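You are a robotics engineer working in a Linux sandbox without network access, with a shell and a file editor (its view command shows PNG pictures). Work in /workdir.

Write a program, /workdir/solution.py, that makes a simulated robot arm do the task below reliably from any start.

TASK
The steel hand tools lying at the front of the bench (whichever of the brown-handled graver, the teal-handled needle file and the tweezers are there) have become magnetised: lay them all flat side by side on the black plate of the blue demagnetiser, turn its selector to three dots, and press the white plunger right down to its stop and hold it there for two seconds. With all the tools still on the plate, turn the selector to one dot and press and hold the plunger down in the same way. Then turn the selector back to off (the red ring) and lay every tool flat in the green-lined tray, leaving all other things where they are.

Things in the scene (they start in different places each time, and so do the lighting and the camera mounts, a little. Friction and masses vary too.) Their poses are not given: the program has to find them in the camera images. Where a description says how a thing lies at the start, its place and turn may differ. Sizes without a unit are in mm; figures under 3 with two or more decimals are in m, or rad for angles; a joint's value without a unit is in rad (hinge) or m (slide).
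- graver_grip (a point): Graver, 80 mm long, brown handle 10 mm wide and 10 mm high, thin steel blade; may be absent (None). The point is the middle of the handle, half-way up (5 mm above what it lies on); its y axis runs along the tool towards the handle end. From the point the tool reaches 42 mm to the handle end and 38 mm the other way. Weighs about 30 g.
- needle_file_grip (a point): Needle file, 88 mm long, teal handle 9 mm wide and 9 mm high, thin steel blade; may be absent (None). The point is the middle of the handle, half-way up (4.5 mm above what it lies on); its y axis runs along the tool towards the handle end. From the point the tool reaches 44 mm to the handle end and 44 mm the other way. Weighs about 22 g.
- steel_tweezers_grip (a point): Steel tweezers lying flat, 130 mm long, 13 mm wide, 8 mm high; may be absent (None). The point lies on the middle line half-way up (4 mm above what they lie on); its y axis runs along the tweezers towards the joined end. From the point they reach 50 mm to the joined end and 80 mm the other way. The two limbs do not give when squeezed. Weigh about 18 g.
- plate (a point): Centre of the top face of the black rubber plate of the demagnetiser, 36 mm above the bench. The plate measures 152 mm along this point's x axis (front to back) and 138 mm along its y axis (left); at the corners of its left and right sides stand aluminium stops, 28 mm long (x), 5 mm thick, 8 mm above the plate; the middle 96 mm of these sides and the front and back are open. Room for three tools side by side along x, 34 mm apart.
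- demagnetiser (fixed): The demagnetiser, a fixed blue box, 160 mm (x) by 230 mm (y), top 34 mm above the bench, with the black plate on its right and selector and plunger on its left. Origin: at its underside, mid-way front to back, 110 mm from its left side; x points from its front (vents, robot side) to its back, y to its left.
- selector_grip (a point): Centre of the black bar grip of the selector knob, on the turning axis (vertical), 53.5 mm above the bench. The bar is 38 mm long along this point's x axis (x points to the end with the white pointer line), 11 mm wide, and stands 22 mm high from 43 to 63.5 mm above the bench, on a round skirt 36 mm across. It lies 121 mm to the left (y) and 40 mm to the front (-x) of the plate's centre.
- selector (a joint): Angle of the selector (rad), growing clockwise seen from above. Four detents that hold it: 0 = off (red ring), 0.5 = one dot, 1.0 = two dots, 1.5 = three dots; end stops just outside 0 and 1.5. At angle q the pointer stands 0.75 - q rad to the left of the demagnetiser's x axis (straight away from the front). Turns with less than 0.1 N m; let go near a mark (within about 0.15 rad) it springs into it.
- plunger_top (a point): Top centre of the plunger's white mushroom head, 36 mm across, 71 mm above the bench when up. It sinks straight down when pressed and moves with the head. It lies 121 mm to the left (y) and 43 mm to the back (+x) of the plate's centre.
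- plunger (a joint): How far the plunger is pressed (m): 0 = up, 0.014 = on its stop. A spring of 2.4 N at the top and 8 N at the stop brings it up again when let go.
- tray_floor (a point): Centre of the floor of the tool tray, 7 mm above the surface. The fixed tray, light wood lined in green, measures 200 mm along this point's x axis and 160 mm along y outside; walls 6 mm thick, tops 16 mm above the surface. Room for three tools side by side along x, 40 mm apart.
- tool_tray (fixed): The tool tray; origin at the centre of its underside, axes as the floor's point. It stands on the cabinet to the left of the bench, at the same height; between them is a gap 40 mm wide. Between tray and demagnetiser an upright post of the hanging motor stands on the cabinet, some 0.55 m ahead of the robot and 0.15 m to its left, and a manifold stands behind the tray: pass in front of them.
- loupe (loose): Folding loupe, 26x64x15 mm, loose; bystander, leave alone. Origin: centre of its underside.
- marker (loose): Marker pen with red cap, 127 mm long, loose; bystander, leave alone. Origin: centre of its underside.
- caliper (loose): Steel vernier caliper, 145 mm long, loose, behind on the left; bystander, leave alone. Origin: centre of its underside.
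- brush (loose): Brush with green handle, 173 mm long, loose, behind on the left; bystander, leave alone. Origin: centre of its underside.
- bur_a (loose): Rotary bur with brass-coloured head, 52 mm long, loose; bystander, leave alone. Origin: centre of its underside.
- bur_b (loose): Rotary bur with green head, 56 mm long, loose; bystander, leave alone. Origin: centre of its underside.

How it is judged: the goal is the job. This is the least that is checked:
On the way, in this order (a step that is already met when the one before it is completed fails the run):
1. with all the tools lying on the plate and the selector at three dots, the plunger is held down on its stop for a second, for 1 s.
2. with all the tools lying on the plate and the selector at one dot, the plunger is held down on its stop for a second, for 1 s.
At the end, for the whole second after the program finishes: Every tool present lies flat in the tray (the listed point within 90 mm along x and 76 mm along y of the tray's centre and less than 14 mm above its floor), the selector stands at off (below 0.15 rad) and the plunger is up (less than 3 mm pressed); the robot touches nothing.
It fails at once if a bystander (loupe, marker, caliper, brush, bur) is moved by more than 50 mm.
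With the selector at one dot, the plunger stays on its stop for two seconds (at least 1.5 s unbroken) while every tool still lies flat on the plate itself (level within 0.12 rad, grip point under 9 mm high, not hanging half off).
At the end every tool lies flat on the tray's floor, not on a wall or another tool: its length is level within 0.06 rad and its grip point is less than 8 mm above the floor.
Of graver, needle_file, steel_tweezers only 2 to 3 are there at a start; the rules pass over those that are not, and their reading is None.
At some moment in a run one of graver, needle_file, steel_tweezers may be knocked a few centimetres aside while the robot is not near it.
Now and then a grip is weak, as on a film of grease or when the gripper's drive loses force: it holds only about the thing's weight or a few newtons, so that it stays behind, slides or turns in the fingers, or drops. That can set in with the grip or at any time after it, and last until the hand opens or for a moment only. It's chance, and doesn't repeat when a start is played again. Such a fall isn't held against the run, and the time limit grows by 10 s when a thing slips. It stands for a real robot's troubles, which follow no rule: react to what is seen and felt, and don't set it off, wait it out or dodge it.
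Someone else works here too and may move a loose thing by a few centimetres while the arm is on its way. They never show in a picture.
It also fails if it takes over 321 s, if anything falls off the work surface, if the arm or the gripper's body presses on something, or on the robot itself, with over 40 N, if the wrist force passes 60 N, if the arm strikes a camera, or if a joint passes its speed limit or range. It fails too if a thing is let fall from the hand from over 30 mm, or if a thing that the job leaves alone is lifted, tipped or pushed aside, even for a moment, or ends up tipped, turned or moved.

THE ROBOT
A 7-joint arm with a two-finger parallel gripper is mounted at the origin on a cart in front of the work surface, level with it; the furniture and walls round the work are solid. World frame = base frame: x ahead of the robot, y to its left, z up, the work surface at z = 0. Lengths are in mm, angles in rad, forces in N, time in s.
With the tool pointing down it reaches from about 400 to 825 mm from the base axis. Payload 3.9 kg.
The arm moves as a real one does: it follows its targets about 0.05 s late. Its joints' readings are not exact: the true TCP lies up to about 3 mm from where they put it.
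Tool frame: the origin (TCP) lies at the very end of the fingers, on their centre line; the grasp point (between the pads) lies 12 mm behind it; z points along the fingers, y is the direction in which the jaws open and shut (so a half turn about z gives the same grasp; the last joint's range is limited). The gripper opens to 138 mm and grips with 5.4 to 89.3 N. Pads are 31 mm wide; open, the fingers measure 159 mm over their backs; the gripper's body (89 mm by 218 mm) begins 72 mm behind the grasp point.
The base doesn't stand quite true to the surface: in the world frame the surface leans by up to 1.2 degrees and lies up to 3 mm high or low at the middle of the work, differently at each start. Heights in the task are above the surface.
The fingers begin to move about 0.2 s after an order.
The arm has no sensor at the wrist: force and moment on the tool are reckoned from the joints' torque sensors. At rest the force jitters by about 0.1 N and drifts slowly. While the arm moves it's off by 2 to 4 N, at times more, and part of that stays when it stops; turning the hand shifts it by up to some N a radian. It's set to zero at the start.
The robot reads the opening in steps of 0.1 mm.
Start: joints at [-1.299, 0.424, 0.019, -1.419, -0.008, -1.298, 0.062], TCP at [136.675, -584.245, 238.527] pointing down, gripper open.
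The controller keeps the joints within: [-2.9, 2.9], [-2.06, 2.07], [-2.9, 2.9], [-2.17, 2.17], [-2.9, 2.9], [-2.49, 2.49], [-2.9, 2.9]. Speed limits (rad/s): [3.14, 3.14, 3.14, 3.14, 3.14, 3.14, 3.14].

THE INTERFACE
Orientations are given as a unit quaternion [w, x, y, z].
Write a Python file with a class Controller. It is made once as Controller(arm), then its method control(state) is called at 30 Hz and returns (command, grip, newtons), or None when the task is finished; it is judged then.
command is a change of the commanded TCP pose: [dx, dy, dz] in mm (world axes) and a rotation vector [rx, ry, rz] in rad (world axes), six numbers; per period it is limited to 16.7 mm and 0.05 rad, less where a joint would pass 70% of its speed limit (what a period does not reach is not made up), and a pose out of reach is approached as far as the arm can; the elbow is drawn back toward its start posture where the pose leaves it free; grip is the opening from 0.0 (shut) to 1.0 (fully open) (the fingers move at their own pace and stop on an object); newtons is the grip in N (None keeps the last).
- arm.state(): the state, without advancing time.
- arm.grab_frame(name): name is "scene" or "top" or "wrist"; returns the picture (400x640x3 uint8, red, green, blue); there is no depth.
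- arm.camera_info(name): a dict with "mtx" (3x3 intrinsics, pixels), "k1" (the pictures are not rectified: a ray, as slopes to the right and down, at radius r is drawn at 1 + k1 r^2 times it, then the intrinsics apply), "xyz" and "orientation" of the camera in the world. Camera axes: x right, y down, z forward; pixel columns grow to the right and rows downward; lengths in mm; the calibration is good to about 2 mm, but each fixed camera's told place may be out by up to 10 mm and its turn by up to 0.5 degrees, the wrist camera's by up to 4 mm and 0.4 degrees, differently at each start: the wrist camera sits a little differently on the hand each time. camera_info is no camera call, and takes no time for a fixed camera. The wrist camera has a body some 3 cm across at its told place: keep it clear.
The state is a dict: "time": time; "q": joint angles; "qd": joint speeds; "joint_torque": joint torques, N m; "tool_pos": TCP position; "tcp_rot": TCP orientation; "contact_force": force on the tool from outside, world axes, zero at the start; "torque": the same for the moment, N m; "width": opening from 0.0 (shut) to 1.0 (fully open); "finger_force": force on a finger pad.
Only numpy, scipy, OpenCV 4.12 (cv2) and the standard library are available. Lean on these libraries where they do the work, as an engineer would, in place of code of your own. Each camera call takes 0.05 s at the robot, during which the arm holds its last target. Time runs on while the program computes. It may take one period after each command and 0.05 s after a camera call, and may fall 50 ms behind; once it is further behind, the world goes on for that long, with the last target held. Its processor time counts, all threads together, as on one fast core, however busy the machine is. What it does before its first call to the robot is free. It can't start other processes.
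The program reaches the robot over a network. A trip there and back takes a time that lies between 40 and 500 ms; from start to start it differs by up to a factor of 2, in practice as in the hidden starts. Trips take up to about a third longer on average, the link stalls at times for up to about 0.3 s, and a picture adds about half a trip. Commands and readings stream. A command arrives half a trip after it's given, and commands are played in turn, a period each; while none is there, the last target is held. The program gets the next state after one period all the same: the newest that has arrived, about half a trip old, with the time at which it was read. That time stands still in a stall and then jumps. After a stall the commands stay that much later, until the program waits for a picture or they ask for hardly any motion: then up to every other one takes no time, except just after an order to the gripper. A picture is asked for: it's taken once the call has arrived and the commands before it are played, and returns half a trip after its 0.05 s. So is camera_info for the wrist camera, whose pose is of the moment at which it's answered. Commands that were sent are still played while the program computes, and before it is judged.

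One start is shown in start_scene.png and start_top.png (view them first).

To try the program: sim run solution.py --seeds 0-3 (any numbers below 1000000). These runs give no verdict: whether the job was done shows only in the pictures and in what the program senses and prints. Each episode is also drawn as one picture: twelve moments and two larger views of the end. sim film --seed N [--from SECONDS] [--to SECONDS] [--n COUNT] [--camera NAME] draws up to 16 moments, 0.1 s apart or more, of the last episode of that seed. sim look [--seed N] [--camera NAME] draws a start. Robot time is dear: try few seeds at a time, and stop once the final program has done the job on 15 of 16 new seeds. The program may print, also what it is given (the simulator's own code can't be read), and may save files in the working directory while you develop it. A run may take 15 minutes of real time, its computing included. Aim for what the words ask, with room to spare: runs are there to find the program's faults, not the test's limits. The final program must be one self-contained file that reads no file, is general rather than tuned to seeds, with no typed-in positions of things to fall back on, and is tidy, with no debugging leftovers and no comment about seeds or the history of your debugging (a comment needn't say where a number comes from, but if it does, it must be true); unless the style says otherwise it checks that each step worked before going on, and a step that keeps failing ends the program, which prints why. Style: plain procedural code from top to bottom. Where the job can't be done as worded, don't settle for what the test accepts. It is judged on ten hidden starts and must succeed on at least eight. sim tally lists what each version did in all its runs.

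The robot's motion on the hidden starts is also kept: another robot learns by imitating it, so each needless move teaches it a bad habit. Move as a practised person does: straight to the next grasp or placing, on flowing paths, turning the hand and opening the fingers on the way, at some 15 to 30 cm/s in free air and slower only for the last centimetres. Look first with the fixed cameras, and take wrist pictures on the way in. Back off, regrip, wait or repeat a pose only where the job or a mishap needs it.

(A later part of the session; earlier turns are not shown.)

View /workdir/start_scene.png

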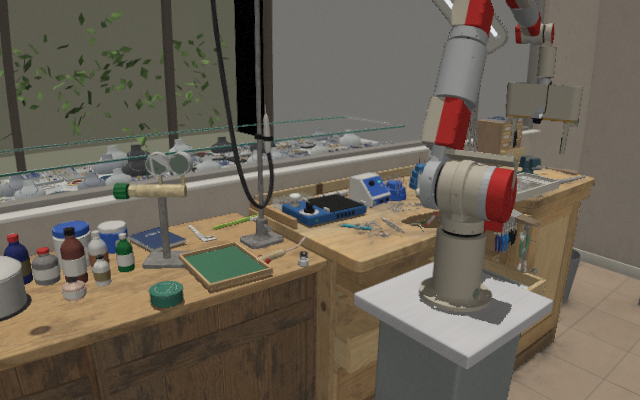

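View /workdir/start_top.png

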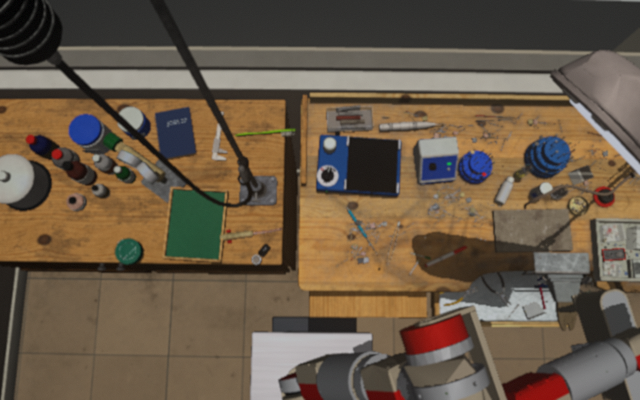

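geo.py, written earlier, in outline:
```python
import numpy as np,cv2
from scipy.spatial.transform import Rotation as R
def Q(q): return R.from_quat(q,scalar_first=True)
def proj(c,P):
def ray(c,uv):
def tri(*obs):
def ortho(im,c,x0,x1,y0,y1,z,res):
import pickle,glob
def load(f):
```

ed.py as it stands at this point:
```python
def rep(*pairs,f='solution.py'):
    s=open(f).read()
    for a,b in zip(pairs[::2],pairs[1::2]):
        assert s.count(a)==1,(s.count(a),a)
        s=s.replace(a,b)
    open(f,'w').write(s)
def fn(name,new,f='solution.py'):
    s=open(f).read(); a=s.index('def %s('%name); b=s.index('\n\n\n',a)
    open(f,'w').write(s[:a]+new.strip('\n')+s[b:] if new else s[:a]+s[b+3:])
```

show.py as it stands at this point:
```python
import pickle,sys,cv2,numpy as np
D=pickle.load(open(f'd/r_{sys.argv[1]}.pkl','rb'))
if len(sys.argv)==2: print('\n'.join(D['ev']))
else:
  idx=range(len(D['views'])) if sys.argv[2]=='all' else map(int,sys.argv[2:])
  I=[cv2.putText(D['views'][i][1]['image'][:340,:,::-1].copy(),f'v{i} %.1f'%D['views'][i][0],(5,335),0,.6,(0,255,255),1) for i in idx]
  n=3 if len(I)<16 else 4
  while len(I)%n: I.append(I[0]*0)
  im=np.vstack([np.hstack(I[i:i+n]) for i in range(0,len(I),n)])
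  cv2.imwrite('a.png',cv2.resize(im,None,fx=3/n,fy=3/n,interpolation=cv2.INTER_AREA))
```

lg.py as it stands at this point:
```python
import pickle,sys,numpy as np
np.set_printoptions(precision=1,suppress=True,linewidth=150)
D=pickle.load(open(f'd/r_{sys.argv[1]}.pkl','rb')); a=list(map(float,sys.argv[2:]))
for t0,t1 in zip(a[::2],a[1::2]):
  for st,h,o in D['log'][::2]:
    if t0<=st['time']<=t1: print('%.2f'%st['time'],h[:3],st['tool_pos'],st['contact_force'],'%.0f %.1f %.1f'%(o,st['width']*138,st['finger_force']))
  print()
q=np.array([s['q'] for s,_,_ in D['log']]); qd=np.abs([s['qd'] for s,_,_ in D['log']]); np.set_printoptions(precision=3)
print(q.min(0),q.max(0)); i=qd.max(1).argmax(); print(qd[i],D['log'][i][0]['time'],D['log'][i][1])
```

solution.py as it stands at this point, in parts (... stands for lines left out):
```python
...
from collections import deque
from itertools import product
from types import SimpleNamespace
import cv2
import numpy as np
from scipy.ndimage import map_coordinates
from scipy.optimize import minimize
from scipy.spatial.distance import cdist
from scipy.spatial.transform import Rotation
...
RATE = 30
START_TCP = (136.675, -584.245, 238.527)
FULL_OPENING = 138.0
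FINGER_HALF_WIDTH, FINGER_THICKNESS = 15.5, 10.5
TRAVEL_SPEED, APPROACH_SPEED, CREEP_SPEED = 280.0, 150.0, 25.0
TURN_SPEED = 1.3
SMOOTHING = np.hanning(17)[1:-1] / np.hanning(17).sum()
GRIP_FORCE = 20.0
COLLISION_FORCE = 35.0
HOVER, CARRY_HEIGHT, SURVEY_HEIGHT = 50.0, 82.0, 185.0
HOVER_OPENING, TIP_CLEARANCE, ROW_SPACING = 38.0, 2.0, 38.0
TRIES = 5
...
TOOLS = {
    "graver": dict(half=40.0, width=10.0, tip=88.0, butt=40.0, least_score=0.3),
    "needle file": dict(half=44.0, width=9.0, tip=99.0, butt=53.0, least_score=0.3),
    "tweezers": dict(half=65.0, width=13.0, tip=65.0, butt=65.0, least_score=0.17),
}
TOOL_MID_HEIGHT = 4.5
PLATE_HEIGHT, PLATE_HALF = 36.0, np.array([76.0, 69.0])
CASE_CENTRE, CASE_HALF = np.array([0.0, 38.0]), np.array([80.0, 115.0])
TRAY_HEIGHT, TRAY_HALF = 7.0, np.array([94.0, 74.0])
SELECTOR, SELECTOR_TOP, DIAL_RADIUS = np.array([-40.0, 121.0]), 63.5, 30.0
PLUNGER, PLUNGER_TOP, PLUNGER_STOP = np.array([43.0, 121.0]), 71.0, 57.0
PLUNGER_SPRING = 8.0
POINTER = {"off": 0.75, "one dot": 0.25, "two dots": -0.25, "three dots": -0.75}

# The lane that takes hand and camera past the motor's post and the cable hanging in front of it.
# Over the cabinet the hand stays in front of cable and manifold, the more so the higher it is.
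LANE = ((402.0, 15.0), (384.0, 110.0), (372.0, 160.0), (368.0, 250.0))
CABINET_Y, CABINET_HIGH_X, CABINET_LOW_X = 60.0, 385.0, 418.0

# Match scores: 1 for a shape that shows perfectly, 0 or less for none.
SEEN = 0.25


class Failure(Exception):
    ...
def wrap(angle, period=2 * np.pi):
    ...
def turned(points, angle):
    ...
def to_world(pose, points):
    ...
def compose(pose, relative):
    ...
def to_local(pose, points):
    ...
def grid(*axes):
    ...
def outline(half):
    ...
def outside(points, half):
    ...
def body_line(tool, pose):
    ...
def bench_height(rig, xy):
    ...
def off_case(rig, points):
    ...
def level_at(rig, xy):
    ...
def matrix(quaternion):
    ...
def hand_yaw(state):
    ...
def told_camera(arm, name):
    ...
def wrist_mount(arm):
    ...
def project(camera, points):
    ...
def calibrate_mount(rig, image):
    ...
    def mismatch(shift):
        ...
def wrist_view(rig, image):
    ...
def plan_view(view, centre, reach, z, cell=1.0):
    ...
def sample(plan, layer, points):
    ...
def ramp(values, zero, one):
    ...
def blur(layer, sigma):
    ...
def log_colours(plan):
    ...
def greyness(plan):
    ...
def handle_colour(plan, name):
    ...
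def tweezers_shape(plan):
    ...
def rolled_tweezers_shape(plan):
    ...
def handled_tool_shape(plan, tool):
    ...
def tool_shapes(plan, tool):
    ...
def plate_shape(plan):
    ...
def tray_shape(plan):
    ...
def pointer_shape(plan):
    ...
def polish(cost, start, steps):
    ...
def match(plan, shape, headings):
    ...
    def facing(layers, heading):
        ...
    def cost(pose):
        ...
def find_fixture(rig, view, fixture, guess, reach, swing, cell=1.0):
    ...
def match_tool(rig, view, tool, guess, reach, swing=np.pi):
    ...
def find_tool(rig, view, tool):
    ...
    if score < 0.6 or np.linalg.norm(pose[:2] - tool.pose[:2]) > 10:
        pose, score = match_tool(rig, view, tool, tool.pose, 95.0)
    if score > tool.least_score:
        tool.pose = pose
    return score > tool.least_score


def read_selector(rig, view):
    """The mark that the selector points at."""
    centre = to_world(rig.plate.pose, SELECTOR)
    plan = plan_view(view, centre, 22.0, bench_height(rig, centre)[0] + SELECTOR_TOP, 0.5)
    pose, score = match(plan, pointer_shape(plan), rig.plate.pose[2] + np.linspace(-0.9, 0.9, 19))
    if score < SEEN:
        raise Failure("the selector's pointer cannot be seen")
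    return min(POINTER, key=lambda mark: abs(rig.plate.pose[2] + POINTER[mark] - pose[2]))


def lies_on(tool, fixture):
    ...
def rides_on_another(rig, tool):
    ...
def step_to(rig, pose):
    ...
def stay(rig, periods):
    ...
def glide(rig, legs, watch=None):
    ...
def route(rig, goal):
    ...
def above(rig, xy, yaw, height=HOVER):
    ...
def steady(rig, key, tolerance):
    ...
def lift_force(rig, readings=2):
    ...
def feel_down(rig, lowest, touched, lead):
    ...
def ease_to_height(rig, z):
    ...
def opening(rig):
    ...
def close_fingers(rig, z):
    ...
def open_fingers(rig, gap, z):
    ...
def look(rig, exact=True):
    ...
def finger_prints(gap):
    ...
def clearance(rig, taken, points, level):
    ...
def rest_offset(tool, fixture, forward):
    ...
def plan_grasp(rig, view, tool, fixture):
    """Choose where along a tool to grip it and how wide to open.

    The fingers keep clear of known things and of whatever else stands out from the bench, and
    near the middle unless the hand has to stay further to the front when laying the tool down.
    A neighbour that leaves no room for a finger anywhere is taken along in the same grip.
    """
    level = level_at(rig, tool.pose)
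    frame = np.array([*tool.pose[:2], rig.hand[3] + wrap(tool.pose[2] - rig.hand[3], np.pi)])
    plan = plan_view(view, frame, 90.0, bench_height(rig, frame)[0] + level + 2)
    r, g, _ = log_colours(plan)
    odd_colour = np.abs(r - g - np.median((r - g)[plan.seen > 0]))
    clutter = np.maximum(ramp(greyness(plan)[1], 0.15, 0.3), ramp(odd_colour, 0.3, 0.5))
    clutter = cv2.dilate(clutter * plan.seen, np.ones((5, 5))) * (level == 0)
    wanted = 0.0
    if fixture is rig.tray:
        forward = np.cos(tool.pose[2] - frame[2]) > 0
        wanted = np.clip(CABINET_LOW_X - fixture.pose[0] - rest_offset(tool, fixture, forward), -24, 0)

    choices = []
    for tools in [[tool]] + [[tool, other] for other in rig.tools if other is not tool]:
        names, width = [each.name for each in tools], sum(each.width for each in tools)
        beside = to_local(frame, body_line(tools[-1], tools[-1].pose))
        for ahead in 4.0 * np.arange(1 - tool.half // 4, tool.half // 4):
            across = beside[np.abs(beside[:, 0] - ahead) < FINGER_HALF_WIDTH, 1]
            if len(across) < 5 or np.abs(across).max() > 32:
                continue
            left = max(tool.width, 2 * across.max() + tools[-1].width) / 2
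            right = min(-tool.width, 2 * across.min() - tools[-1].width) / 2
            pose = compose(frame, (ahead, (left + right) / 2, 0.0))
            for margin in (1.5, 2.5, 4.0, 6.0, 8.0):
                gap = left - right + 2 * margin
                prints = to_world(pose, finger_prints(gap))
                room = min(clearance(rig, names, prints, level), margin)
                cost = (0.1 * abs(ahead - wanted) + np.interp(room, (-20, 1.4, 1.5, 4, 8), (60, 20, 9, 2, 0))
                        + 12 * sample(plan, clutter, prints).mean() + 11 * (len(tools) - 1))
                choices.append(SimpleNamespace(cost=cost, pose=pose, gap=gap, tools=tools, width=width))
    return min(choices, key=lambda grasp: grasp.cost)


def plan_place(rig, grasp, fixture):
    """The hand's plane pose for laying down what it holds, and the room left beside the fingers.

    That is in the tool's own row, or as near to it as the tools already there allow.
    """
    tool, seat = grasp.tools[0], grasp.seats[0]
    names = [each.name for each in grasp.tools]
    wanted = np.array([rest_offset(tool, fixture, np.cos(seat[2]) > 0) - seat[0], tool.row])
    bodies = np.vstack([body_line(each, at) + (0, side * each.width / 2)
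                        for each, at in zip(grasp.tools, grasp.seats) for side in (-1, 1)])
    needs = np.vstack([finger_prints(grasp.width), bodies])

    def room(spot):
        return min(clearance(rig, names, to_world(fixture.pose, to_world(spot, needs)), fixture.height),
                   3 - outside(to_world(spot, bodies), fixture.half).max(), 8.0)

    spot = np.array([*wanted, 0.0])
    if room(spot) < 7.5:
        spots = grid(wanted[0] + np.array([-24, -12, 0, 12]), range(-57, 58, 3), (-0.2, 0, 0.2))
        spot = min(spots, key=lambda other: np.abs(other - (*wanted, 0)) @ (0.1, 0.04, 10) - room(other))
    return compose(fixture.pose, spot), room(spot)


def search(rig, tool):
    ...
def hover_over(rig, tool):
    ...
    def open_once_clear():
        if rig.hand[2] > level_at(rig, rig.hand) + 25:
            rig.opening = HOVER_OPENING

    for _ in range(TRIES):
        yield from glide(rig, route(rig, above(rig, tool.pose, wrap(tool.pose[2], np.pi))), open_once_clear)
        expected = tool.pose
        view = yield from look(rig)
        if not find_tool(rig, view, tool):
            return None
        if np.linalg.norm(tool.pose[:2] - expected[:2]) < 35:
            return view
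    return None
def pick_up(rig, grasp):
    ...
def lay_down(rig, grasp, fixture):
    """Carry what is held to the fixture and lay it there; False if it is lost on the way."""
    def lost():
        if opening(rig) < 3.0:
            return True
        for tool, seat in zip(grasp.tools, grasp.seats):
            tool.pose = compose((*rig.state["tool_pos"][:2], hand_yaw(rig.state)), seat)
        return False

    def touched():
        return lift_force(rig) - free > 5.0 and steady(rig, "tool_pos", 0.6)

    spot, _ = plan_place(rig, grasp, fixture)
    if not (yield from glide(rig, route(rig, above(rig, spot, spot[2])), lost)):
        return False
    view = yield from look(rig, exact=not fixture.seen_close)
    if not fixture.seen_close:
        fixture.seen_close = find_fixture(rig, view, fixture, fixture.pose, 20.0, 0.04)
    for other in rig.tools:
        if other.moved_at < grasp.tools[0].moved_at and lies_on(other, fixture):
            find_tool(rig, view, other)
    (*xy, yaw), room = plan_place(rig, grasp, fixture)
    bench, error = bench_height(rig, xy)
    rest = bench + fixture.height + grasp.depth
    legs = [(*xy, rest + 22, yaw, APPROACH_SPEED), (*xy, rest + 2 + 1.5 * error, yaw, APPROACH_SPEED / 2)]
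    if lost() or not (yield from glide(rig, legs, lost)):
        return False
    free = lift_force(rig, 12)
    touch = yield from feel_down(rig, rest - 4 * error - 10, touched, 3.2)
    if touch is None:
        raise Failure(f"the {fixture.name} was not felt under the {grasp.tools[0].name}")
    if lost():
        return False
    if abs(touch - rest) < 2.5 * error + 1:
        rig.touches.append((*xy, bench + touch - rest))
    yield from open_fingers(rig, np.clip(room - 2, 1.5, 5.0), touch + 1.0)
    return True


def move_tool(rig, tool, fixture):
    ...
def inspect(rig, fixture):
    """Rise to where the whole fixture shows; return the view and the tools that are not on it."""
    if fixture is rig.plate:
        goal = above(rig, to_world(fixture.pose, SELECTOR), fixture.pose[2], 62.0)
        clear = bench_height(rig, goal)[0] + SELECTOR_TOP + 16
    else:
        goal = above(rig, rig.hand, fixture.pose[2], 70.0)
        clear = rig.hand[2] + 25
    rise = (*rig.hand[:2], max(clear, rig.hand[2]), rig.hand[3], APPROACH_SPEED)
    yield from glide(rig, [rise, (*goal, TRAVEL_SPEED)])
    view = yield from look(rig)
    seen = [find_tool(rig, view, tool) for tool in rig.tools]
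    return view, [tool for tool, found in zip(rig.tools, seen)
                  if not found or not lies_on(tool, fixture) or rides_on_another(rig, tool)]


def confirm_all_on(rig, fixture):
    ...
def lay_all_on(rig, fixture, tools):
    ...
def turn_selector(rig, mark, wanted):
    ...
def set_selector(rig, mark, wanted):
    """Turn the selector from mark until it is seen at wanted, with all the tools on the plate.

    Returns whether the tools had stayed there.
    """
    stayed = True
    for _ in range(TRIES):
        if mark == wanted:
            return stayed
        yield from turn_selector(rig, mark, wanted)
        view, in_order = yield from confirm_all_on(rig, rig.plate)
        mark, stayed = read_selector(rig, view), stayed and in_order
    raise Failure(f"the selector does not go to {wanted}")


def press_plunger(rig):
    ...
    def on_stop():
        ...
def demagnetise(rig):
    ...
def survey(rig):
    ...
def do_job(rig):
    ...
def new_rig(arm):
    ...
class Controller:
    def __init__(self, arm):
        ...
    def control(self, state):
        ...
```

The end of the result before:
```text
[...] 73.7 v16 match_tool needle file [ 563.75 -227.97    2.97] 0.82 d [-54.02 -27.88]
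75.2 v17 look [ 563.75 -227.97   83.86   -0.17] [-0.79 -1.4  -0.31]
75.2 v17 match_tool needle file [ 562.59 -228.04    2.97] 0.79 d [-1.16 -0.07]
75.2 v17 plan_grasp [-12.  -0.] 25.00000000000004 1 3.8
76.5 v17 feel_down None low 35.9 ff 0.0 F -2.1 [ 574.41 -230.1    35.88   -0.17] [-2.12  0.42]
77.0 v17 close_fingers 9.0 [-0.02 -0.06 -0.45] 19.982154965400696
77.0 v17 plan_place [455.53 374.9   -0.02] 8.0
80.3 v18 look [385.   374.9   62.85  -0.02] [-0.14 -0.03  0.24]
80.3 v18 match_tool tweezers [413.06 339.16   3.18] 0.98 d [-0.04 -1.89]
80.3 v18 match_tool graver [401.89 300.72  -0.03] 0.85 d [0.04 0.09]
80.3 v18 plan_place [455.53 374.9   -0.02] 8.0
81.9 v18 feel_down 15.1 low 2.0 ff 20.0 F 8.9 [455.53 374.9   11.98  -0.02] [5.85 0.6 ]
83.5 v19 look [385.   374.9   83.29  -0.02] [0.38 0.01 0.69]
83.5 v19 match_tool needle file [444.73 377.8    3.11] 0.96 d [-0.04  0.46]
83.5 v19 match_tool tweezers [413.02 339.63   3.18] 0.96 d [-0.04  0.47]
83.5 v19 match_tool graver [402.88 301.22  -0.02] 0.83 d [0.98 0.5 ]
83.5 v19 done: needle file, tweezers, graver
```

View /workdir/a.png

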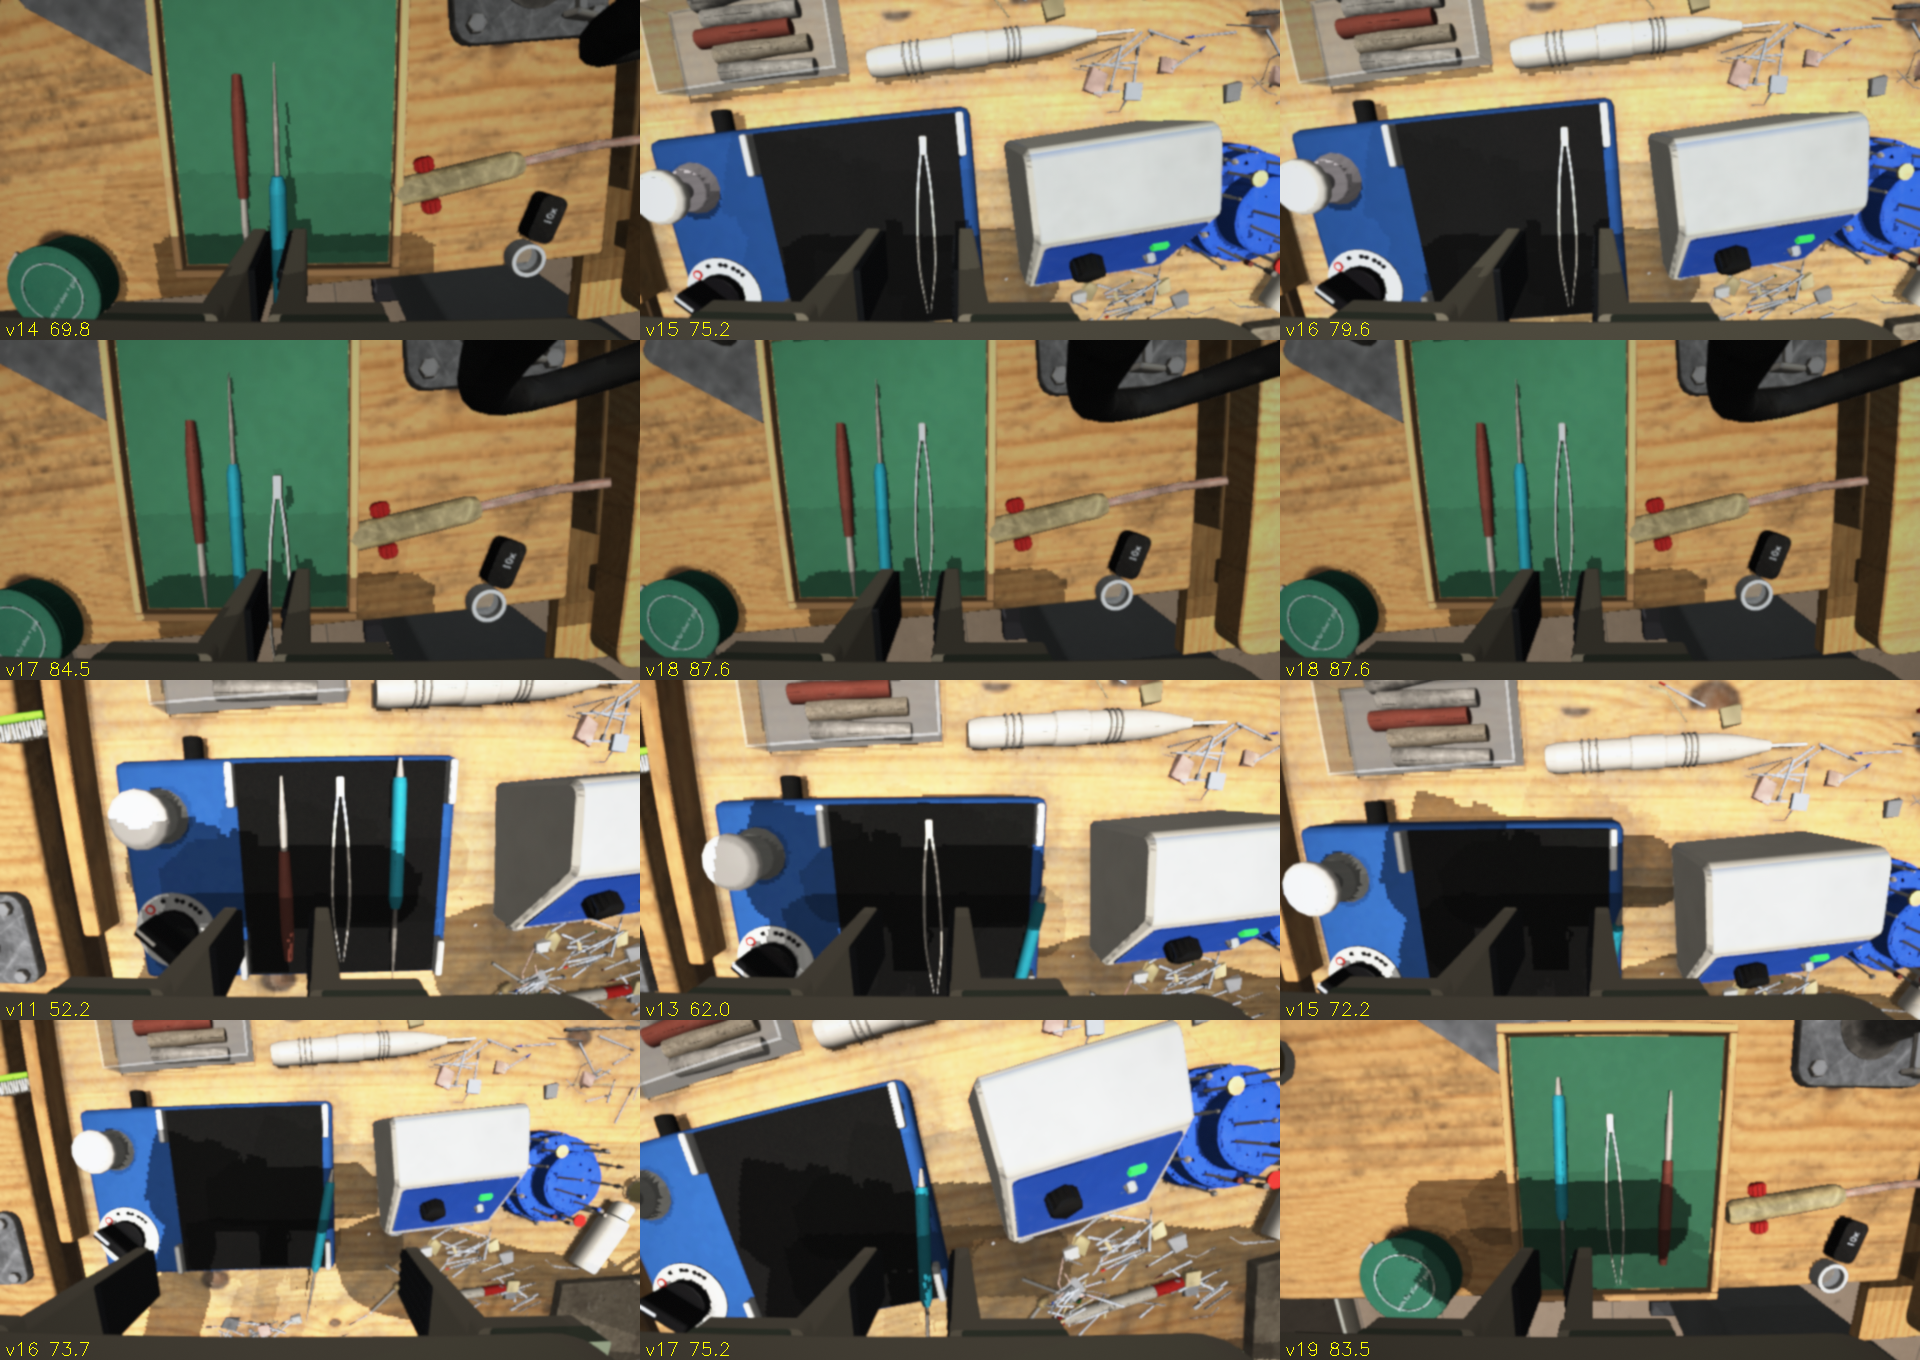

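```bash
cd /workdir; python3 - <<'E'
from geo import *
I=[]
for f in ('256510','273337'):
  P,L=load(f'd/p1_{f}.pkl')
  I.append(np.hstack([ortho(P[0][1],P[0][2],380,680,80,480,z,1) for z in (0,184)]+[np.maximum(ortho(P[13][1],P[13][2],380,680,80,480,8,1),ortho(P[6][1],P[6][2],380,680,80,480,8,1))]+[ortho(P[1][1],P[1][2],380,680,80,480,184,1)]))
im=np.vstack(I)[...,::-1].copy()
for r in (0,300):
  for x in (450,500,550,600): cv2.line(im,(0,r+680-x),(1600,r+680-x),(0,255,255),1); cv2.putText(im,str(x),(0,r+680-x),0,.4,(255,255,255))
for c in range(4):
  for y in (150,250,350,450): cv2.line(im,(c*400+480-y,0),(c*400+480-y,600),(0,255,255),1); cv2.putText(im,str(y),(c*400+480-y,10),0,.4,(255,255,255))
cv2.imwrite('a.png',im)
E
```

View /workdir/a.png

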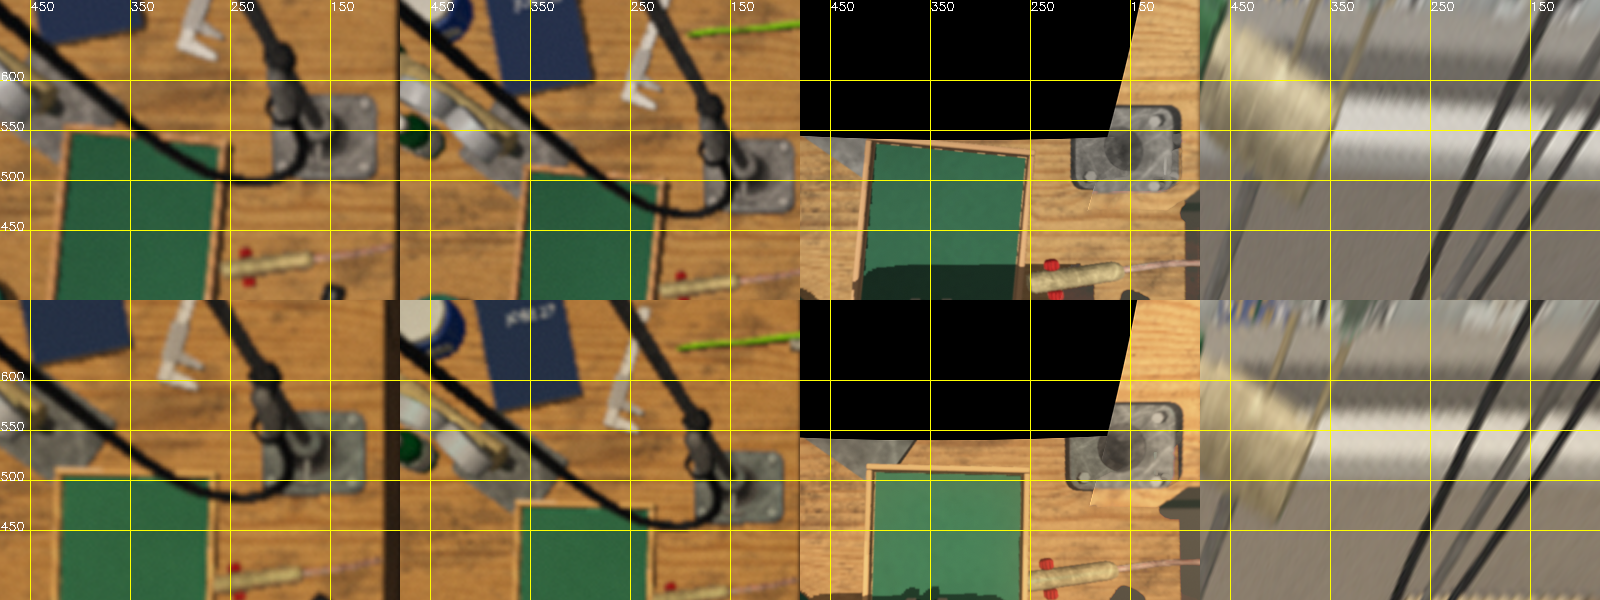

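```bash
cd /workdir; python3 - <<'E'
from ed import rep,fn
rep('''    wanted = np.array([rest_offset(tool, fixture, np.cos(seat[2]) > 0) - seat[0], tool.row])
''','''    furthest = CABINET_LOW_X - fixture.pose[0] if fixture is rig.tray else np.inf
    wanted = np.array([min(rest_offset(tool, fixture, np.cos(seat[2]) > 0) - seat[0], furthest), tool.row, 0])
''','''    spot = np.array([*wanted, 0.0])
''','''    spot = wanted
''','''        spot = min(spots, key=lambda other: np.abs(other - (*wanted, 0)) @ (0.1, 0.04, 10) - room(other))''',
'''        spot = min(spots[spots[:, 0] <= furthest],
                   key=lambda other: np.abs(other - wanted) @ (0.1, 0.04, 10) - room(other))''',
'60.0, 385.0, 418.0','60.0, 385.0, 426.0','np.clip(CABINET_LOW_X - fixture','np.clip(CABINET_LOW_X - 8 - fixture',
'''< 35:
            return view''','''< 35:
            for other in rig.tools:
                if other is not tool and np.linalg.norm(other.pose[:2] - tool.pose[:2]) < 130:
                    find_tool(rig, view, other)
            return view''')
E
cat > ends.py <<'E'
import pickle,sys,cv2,numpy as np,re
t=open('out.txt').read(); I=[]
for s,n in re.findall(r'seed (\d+): .*?id (\d+)',t,re.S):
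  D=pickle.load(open(f'd/r_{n}.pkl','rb'))
  k=[int(e.split()[1][1:]) for e in D['ev'] if 'read_selector' in e] or [0]
  for i in (k[-1],-1): I.append(cv2.putText(D['views'][i][1]['image'][:320,150:630 ,::-1].copy(),s,(5,20),0,.7,(0,255,255),2))
while len(I)%4: I.append(I[0]*0)
cv2.imwrite('a.png',np.vstack([np.hstack(I[i:i+4]) for i in range(0,len(I),4)]))
E
cat solution.py hooks.py > dev.py; sim run dev.py --seeds 20-27 | grep -v drawn | tee out.txt; python3 ends.py
```

View /workdir/a.png

```text
seed 20: ran (85.18 s, 2.97 s of it while the program computed)
  peaks (forces smoothed over 0.04 s; joint_speed as a share of its limit): {'wrist_N': 22.72, 'joint_speed': 0.5}; upsets: ['graver was moved 26 mm at 2.2 s']
  printed:
    83.6 done: tweezers, needle file, graver
    id 243254
seed 21: ran (73.13 s, 2.13 s of it while the program computed)
  peaks (forces smoothed over 0.04 s; joint_speed as a share of its limit): {'wrist_N': 23.48, 'joint_speed': 0.64}; upsets: ['graver knocked at 55.8 s']
  printed:
    71.7 done: needle file, graver, tweezers
    id 276902
seed 22: ran (67.81 s, 0.75 s of it while the program computed)
  peaks (forces smoothed over 0.04 s; joint_speed as a share of its limit): {'wrist_N': 25.49, 'joint_speed': 0.65}
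  printed:
    66.3 done: tweezers, graver
    id 264146
seed 23: ran (82.81 s, 2.7 s of it while the program computed)
  peaks (forces smoothed over 0.04 s; joint_speed as a share of its limit): {'wrist_N': 22.74, 'joint_speed': 0.49}; upsets: ['graver was moved 27 mm at 1.9 s', 'steel_tweezers knocked at 55.2 s']
  printed:
    81.3 done: tweezers, graver, needle file
    id 226153
seed 24: stopped at 70.33 s: the force at the wrist passed 60 N (70.33 s, 1.83 s of it while the program computed)
  peaks (forces smoothed over 0.04 s; joint_speed as a share of its limit): {'wrist_N': 60.09, 'joint_speed': 0.63}; upsets: ['graver was moved 35 mm at 1.8 s', 'needle_file knocked at 53.8 s']
  printed:
    70.2 stopped: the hand ran into something
    id 232780
seed 25: ran (33.67 s, 0.87 s of it while the program computed)
  peaks (forces smoothed over 0.04 s; joint_speed as a share of its limit): {'wrist_N': 19.06, 'joint_speed': 0.6}
  printed:
    32.2 stopped: the hand ran into something
    id 254820
seed 26: stopped at 76.91 s: the force at the wrist passed 60 N (76.91 s, 1.68 s of it while the program computed)
  peaks (forces smoothed over 0.04 s; joint_speed as a share of its limit): {'wrist_N': 62.92, 'joint_speed': 0.57}; upsets: ['graver knocked at 59.5 s']
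  printed:
    55.6 the needle file slipped from the fingers
    76.8 stopped: the hand ran into something
    id 232907
seed 27: ran (40.03 s, 1.5 s of it while the program computed)
  peaks (forces smoothed over 0.04 s; joint_speed as a share of its limit): {'wrist_N': 24.09, 'joint_speed': 0.66}; upsets: ['graver was moved 32 mm at 2.4 s']
  printed:
    38.6 stopped: the hand ran into something
    id 225363
8 run
```

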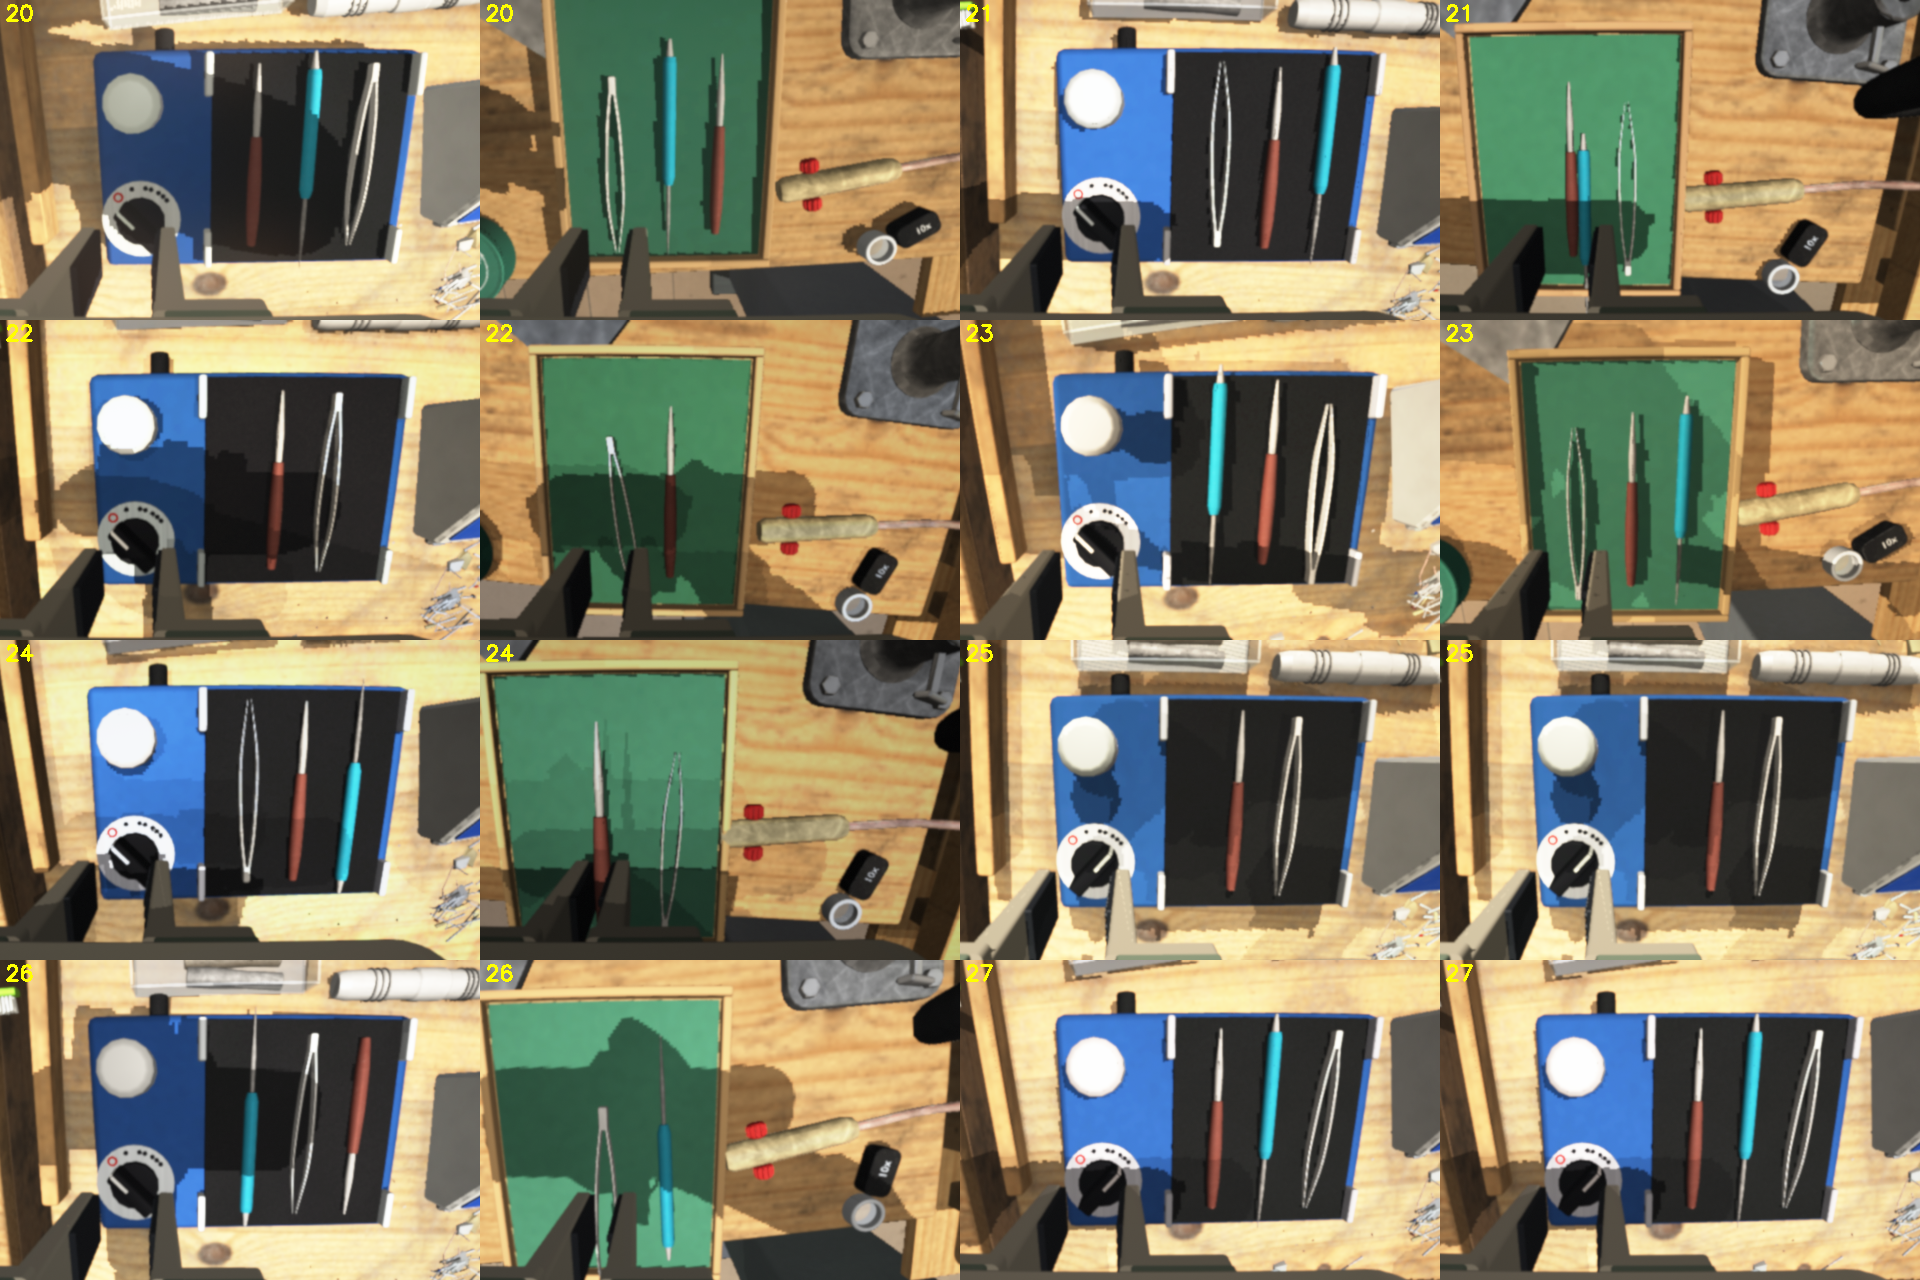

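```bash
cd /workdir; python3 show.py 232780 | tail -18; python3 lg.py 232780 69.7 70.4; python3 show.py 232907 | tail -16; python3 lg.py 254820 31.3 32.3; python3 lg.py 225363 38 38.6; python3 show.py 264146 | tail -14; python3 show.py 232780 13 ; cp a.png b.png; python3 show.py 232907 -2;  python3 -c "
import cv2,numpy as np; cv2.imwrite('a.png',cv2.resize(np.hstack([cv2.imread('b.png')[:,:640],cv2.imread('a.png')[:,:640]]),None,fx=1.5,fy=1.5))"
```

View /workdir/a.png

```text
52.8 v11 plan_place [390.21 291.85   0.09] 8.0
55.7 v12 look [385.   291.85  58.91   0.09] [-0.48  0.56  0.05]
55.7 v12 find_fixture tray True [406.88 327.89   0.08]
55.7 v12 plan_place [390.07 288.37   0.08] 8.0
57.0 v12 feel_down 12.4 low -10.1 ff 20.2 F 15.7 [390.07 288.37   9.21   0.08] [1.88 2.67]
60.7 v13 look [ 574.64 -171.05   84.83   -0.02] [ 0.28  0.03 -0.57]
60.7 v13 match_tool graver [ 573.71 -168.86   -0.05] 0.98 d [-0.93  2.19]
60.7 v13 match_tool needle file [ 512.11 -219.36    0.57] -0.34 d [-67.05 -11.49]
60.7 v13 match_tool needle file [ 576.35 -280.81    0.17] 0.88 d [ -2.82 -72.93]
60.7 v13 plan_grasp [0. 0.] 26.00000000000001 1 0.0
62.2 v13 feel_down None low 36.8 ff 0.0 F -1.0 [ 573.71 -168.86   36.85   -0.05] [-1.15  0.29]
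62.7 v13 close_fingers 9.5 [-0.4   0.09 -0.89] 19.9905788898468
62.7 v13 plan_place [376.98 325.42   0.08] 8.0
65.7 v14 look [376.98 325.42  60.94   0.08] [-0.58  0.35  0.09]
65.7 v14 match_tool tweezers [386.44 285.78   0.02] 0.88 d [-3.99 -2.83]
65.7 v14 plan_place [376.98 325.42   0.08] 8.0
67.0 v14 feel_down 12.7 low -0.3 ff 20.0 F 14.6 [376.98 325.42   9.55   0.08] [3.94 0.59]
70.2 v14 stopped: the hand ran into something
69.72 [ 536.6 -213.3   75.2] [ 511.7 -170.1   79.3] [-1.7 -1.5 -1.4] 38 38.1 0.0
69.79 [ 545.6 -228.6   74.2] [ 521.3 -186.    78.8] [-2.  -2.3 -0.4] 38 38.1 0.0
69.86 [ 553.6 -242.3   72.2] [ 530.8 -202.    78.4] [-0.9 -0.7 -0.7] 38 38.1 0.0
69.92 [ 560.4 -253.7   68.7] [ 540.4 -217.8   77.7] [-0.2 -3.9 -1.6] 38 38.1 0.0
69.99 [ 565.8 -262.8   63.9] [ 550.  -232.9   76.3] [-0.4 -0.4  0.4] 38 38.1 0.0
70.06 [ 569.8 -269.8   58.5] [ 557.3 -245.9   73.7] [-0.3 -2.1  0.8] 38 38.1 0.0
70.12 [ 572.8 -274.8   53.7] [ 563.  -256.9   69.5] [ 0.4 -1.8  1.2] 38 38.1 0.0
70.19 [ 574.8 -278.2   50.2] [ 566.4 -265.2   64.3] [ 0.3  1.6 14.9] 38 37.9 8.0
70.25 [ 575.4 -279.3   49.1] [ 565.5 -266.4   62.7] [-17.2  11.5  34.8] 38 37.9 16.3

[-1.295  0.073 -0.386 -2.165 -0.078 -1.301 -0.666] [ 0.789  0.663  0.311 -1.428  0.284 -0.534  1.113]
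[0.322 0.137 0.337 0.123 0.046 0.043 1.559] 36.7083 [570.896 -48.73   69.602  -0.715]
61.4 v13 find_fixture tray True [418.08 331.09  -0.11]
61.4 v13 plan_place [387.96 296.27  -0.11] 8.0
63.2 v13 feel_down 1.9 low -14.5 ff 11.5 F 22.1 [387.96 296.27  -1.31  -0.11] [-2.53  2.75]
66.7 v14 look [ 619.51 -161.03   82.88    0.  ] [-0.55  0.21 -0.7 ]
66.7 v14 match_tool tweezers [ 618.49 -161.      3.14] 0.97 d [-1.03  0.04]
66.7 v14 match_tool graver [ 612.55 -188.61    3.12] -0.29 d [-27.     9.67]
66.7 v14 match_tool graver [ 582.58 -277.93    0.03] 0.87 d [-56.97 -79.65]
66.7 v14 plan_grasp [0. 0.] 29.00000000000002 1 0.0
68.1 v14 feel_down None low 34.9 ff 0.0 F -1.5 [ 618.49 -161.     34.89   -0.  ] [-3.11  0.3 ]
68.7 v14 close_fingers 12.3 [-0.34  0.03 -1.1 ] 20.00504357555883
68.7 v14 plan_place [398.2  333.35  -0.11] 8.0
72.1 v15 look [385.   333.35  49.59  -0.11] [ 1.71 -2.93  0.22]
72.1 v15 match_tool needle file [383.9  294.75  -0.07] 0.96 d [-2.75 -2.99]
72.1 v15 plan_place [398.2  333.35  -0.11] 8.0
73.4 v15 feel_down 2.3 low -11.8 ff 20.1 F 11.9 [398.2  333.35  -0.93  -0.11] [-7.41  0.58]
76.8 v15 stopped: the hand ran into something
31.33 [652.1 -53.1  49.3] [653.1 -53.8  53.2] [-7.1  0.1 16.1] 0 0.5 7.0
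31.41 [652.  -53.1  49.3] [653.1 -53.8  53.2] [-7.1  0.2 16.1] 32 0.5 7.0
31.48 [651.1 -53.2  49.6] [653.1 -53.8  53.2] [-7.1  0.1 16.2] 32 0.5 7.0
31.54 [648.6 -53.4  50.2] [653.1 -53.8  53.2] [-7.   0.2 16.1] 32 0.5 7.0
31.60 [643.8 -53.6  51.6] [653.1 -53.8  53.2] [-7.2  0.3 16. ] 32 0.5 6.9
31.68 [636.7 -54.1  53.5] [653.1 -53.8  53.1] [-5.1 -0.  20. ] 32 0.5 9.2
31.68 [628.1 -54.6  55.9] [653.1 -53.8  53.1] [-5.1 -0.  20. ] 32 0.5 9.2
31.80 [618.6 -55.2  58.5] [652.2 -65.3  53.7] [-0.1 -6.  11.1] 32 23.0 3.7
31.88 [609.  -55.8  61.1] [650.  -68.1  53.9] [ 6.2 -4.2  9.1] 32 30.1 3.5
31.94 [599.5 -56.4  63.7] [641.1 -65.1  54.4] [ 4.1 -2.6  7.9] 32 31.6 3.3
32.01 [590.2 -56.9  66.1] [632.3 -60.4  56. ] [ 2.4 -3.1  7.9] 32 31.9 2.9
32.08 [582.  -57.4  67.7] [621.5 -54.4  57.5] [2.1 3.6 5.1] 32 31.9 0.9
32.14 [575.8 -57.8  67.7] [606.9 -51.6  57.7] [-9.8  3.1  5.6] 32 32.0 11.1
32.21 [573.5 -58.   67. ] [607.3 -53.1  60.8] [ 16.7  -2.6 -12.7] 32 32.0 8.9

[-1.304  0.098 -0.211 -2.066 -0.187 -1.294 -1.846] [ 0.1    0.712  0.307 -1.428  0.149 -0.59   0.544]
[0.147 0.12  0.233 0.227 0.266 0.038 1.338] 31.875 [609.046 -55.781  61.123  -0.329]
38.03 [628.7 -50.2  57.6] [641.6 -51.1  58.6] [-3.2  6.1 21. ] 32 0.5 10.8
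38.10 [620.8 -49.6  59.5] [641.5 -51.2  58.5] [-2.3  5.5 28. ] 32 0.8 13.4
38.17 [611.6 -48.9  61.8] [640.6 -56.4  58.7] [ 0.1 -0.2 21.9] 32 11.4 11.1
38.23 [602.1 -48.1  64.1] [638.3 -63.   59.1] [ 5.7 -0.1 11. ] 32 24.5 5.4
38.29 [592.5 -47.3  66.4] [632.5 -65.6  59.2] [11.8  1.6  5.8] 32 30.2 3.7
38.37 [583.  -46.6  68.7] [620.1 -61.3  59.8] [6.  0.7 6.9] 32 31.6 3.5
38.43 [574.2 -45.9  70.4] [610.6 -55.9  61.3] [5.8 1.5 5. ] 32 31.9 3.0
38.50 [566.9 -45.3  71.1] [597.8 -51.9  62.4] [0.6 3.9 3.2] 32 32.0 0.0
38.57 [561.8 -44.8  70. ] [589.8 -51.5  63.3] [ 5.7 -2.5 -6.7] 32 32.0 5.6

[-1.295  0.091 -0.272 -2.147 -0.069 -1.296 -0.953] [ 0.166  0.734  0.307 -1.387  0.199 -0.548  0.687]
[0.038 0.099 0.195 0.211 0.234 0.231 1.353] 38.225 [602.063 -48.097  64.094  -0.427]
57.7 v11 look [ 598.61 -195.53   83.4     0.02] [0.18 0.09 0.38]
57.7 v11 match_tool tweezers [ 598.6  -193.51    3.16] 0.94 d [-0.    2.03]
57.7 v11 plan_grasp [0. 0.] 29.000000000000036 1 0.0
58.9 v11 feel_down None low 35.4 ff 0.0 F 0.3 [ 598.6  -193.51   35.39    0.02] [-2.61  0.41]
59.5 v11 close_fingers 12.3 [-0.23  0.02 -0.78] 20.007017924457386
59.5 v11 plan_place [401.95 359.95   0.1 ] 8.0
62.9 v12 look [385.   359.95  55.12   0.1 ] [-0.42  0.26  0.13]
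62.9 v12 match_tool graver [398.06 321.88   0.1 ] 0.82 d [ 2.65 -0.13]
62.9 v12 plan_place [401.95 359.95   0.1 ] 8.0
64.4 v12 feel_down 4.1 low -6.0 ff 20.1 F 11.8 [401.95 359.95   0.97   0.1 ] [-1.88  0.59]
66.3 v13 look [385.   359.95  73.84   0.1 ] [-0.12 -0.26  0.61]
66.3 v13 match_tool tweezers [399.72 359.11   3.38] 0.68 d [-1.26 -3.91]
66.3 v13 match_tool graver [397.05 322.78   0.11] 0.81 d [-1.01  0.91]
66.3 v13 done: tweezers, graver
```

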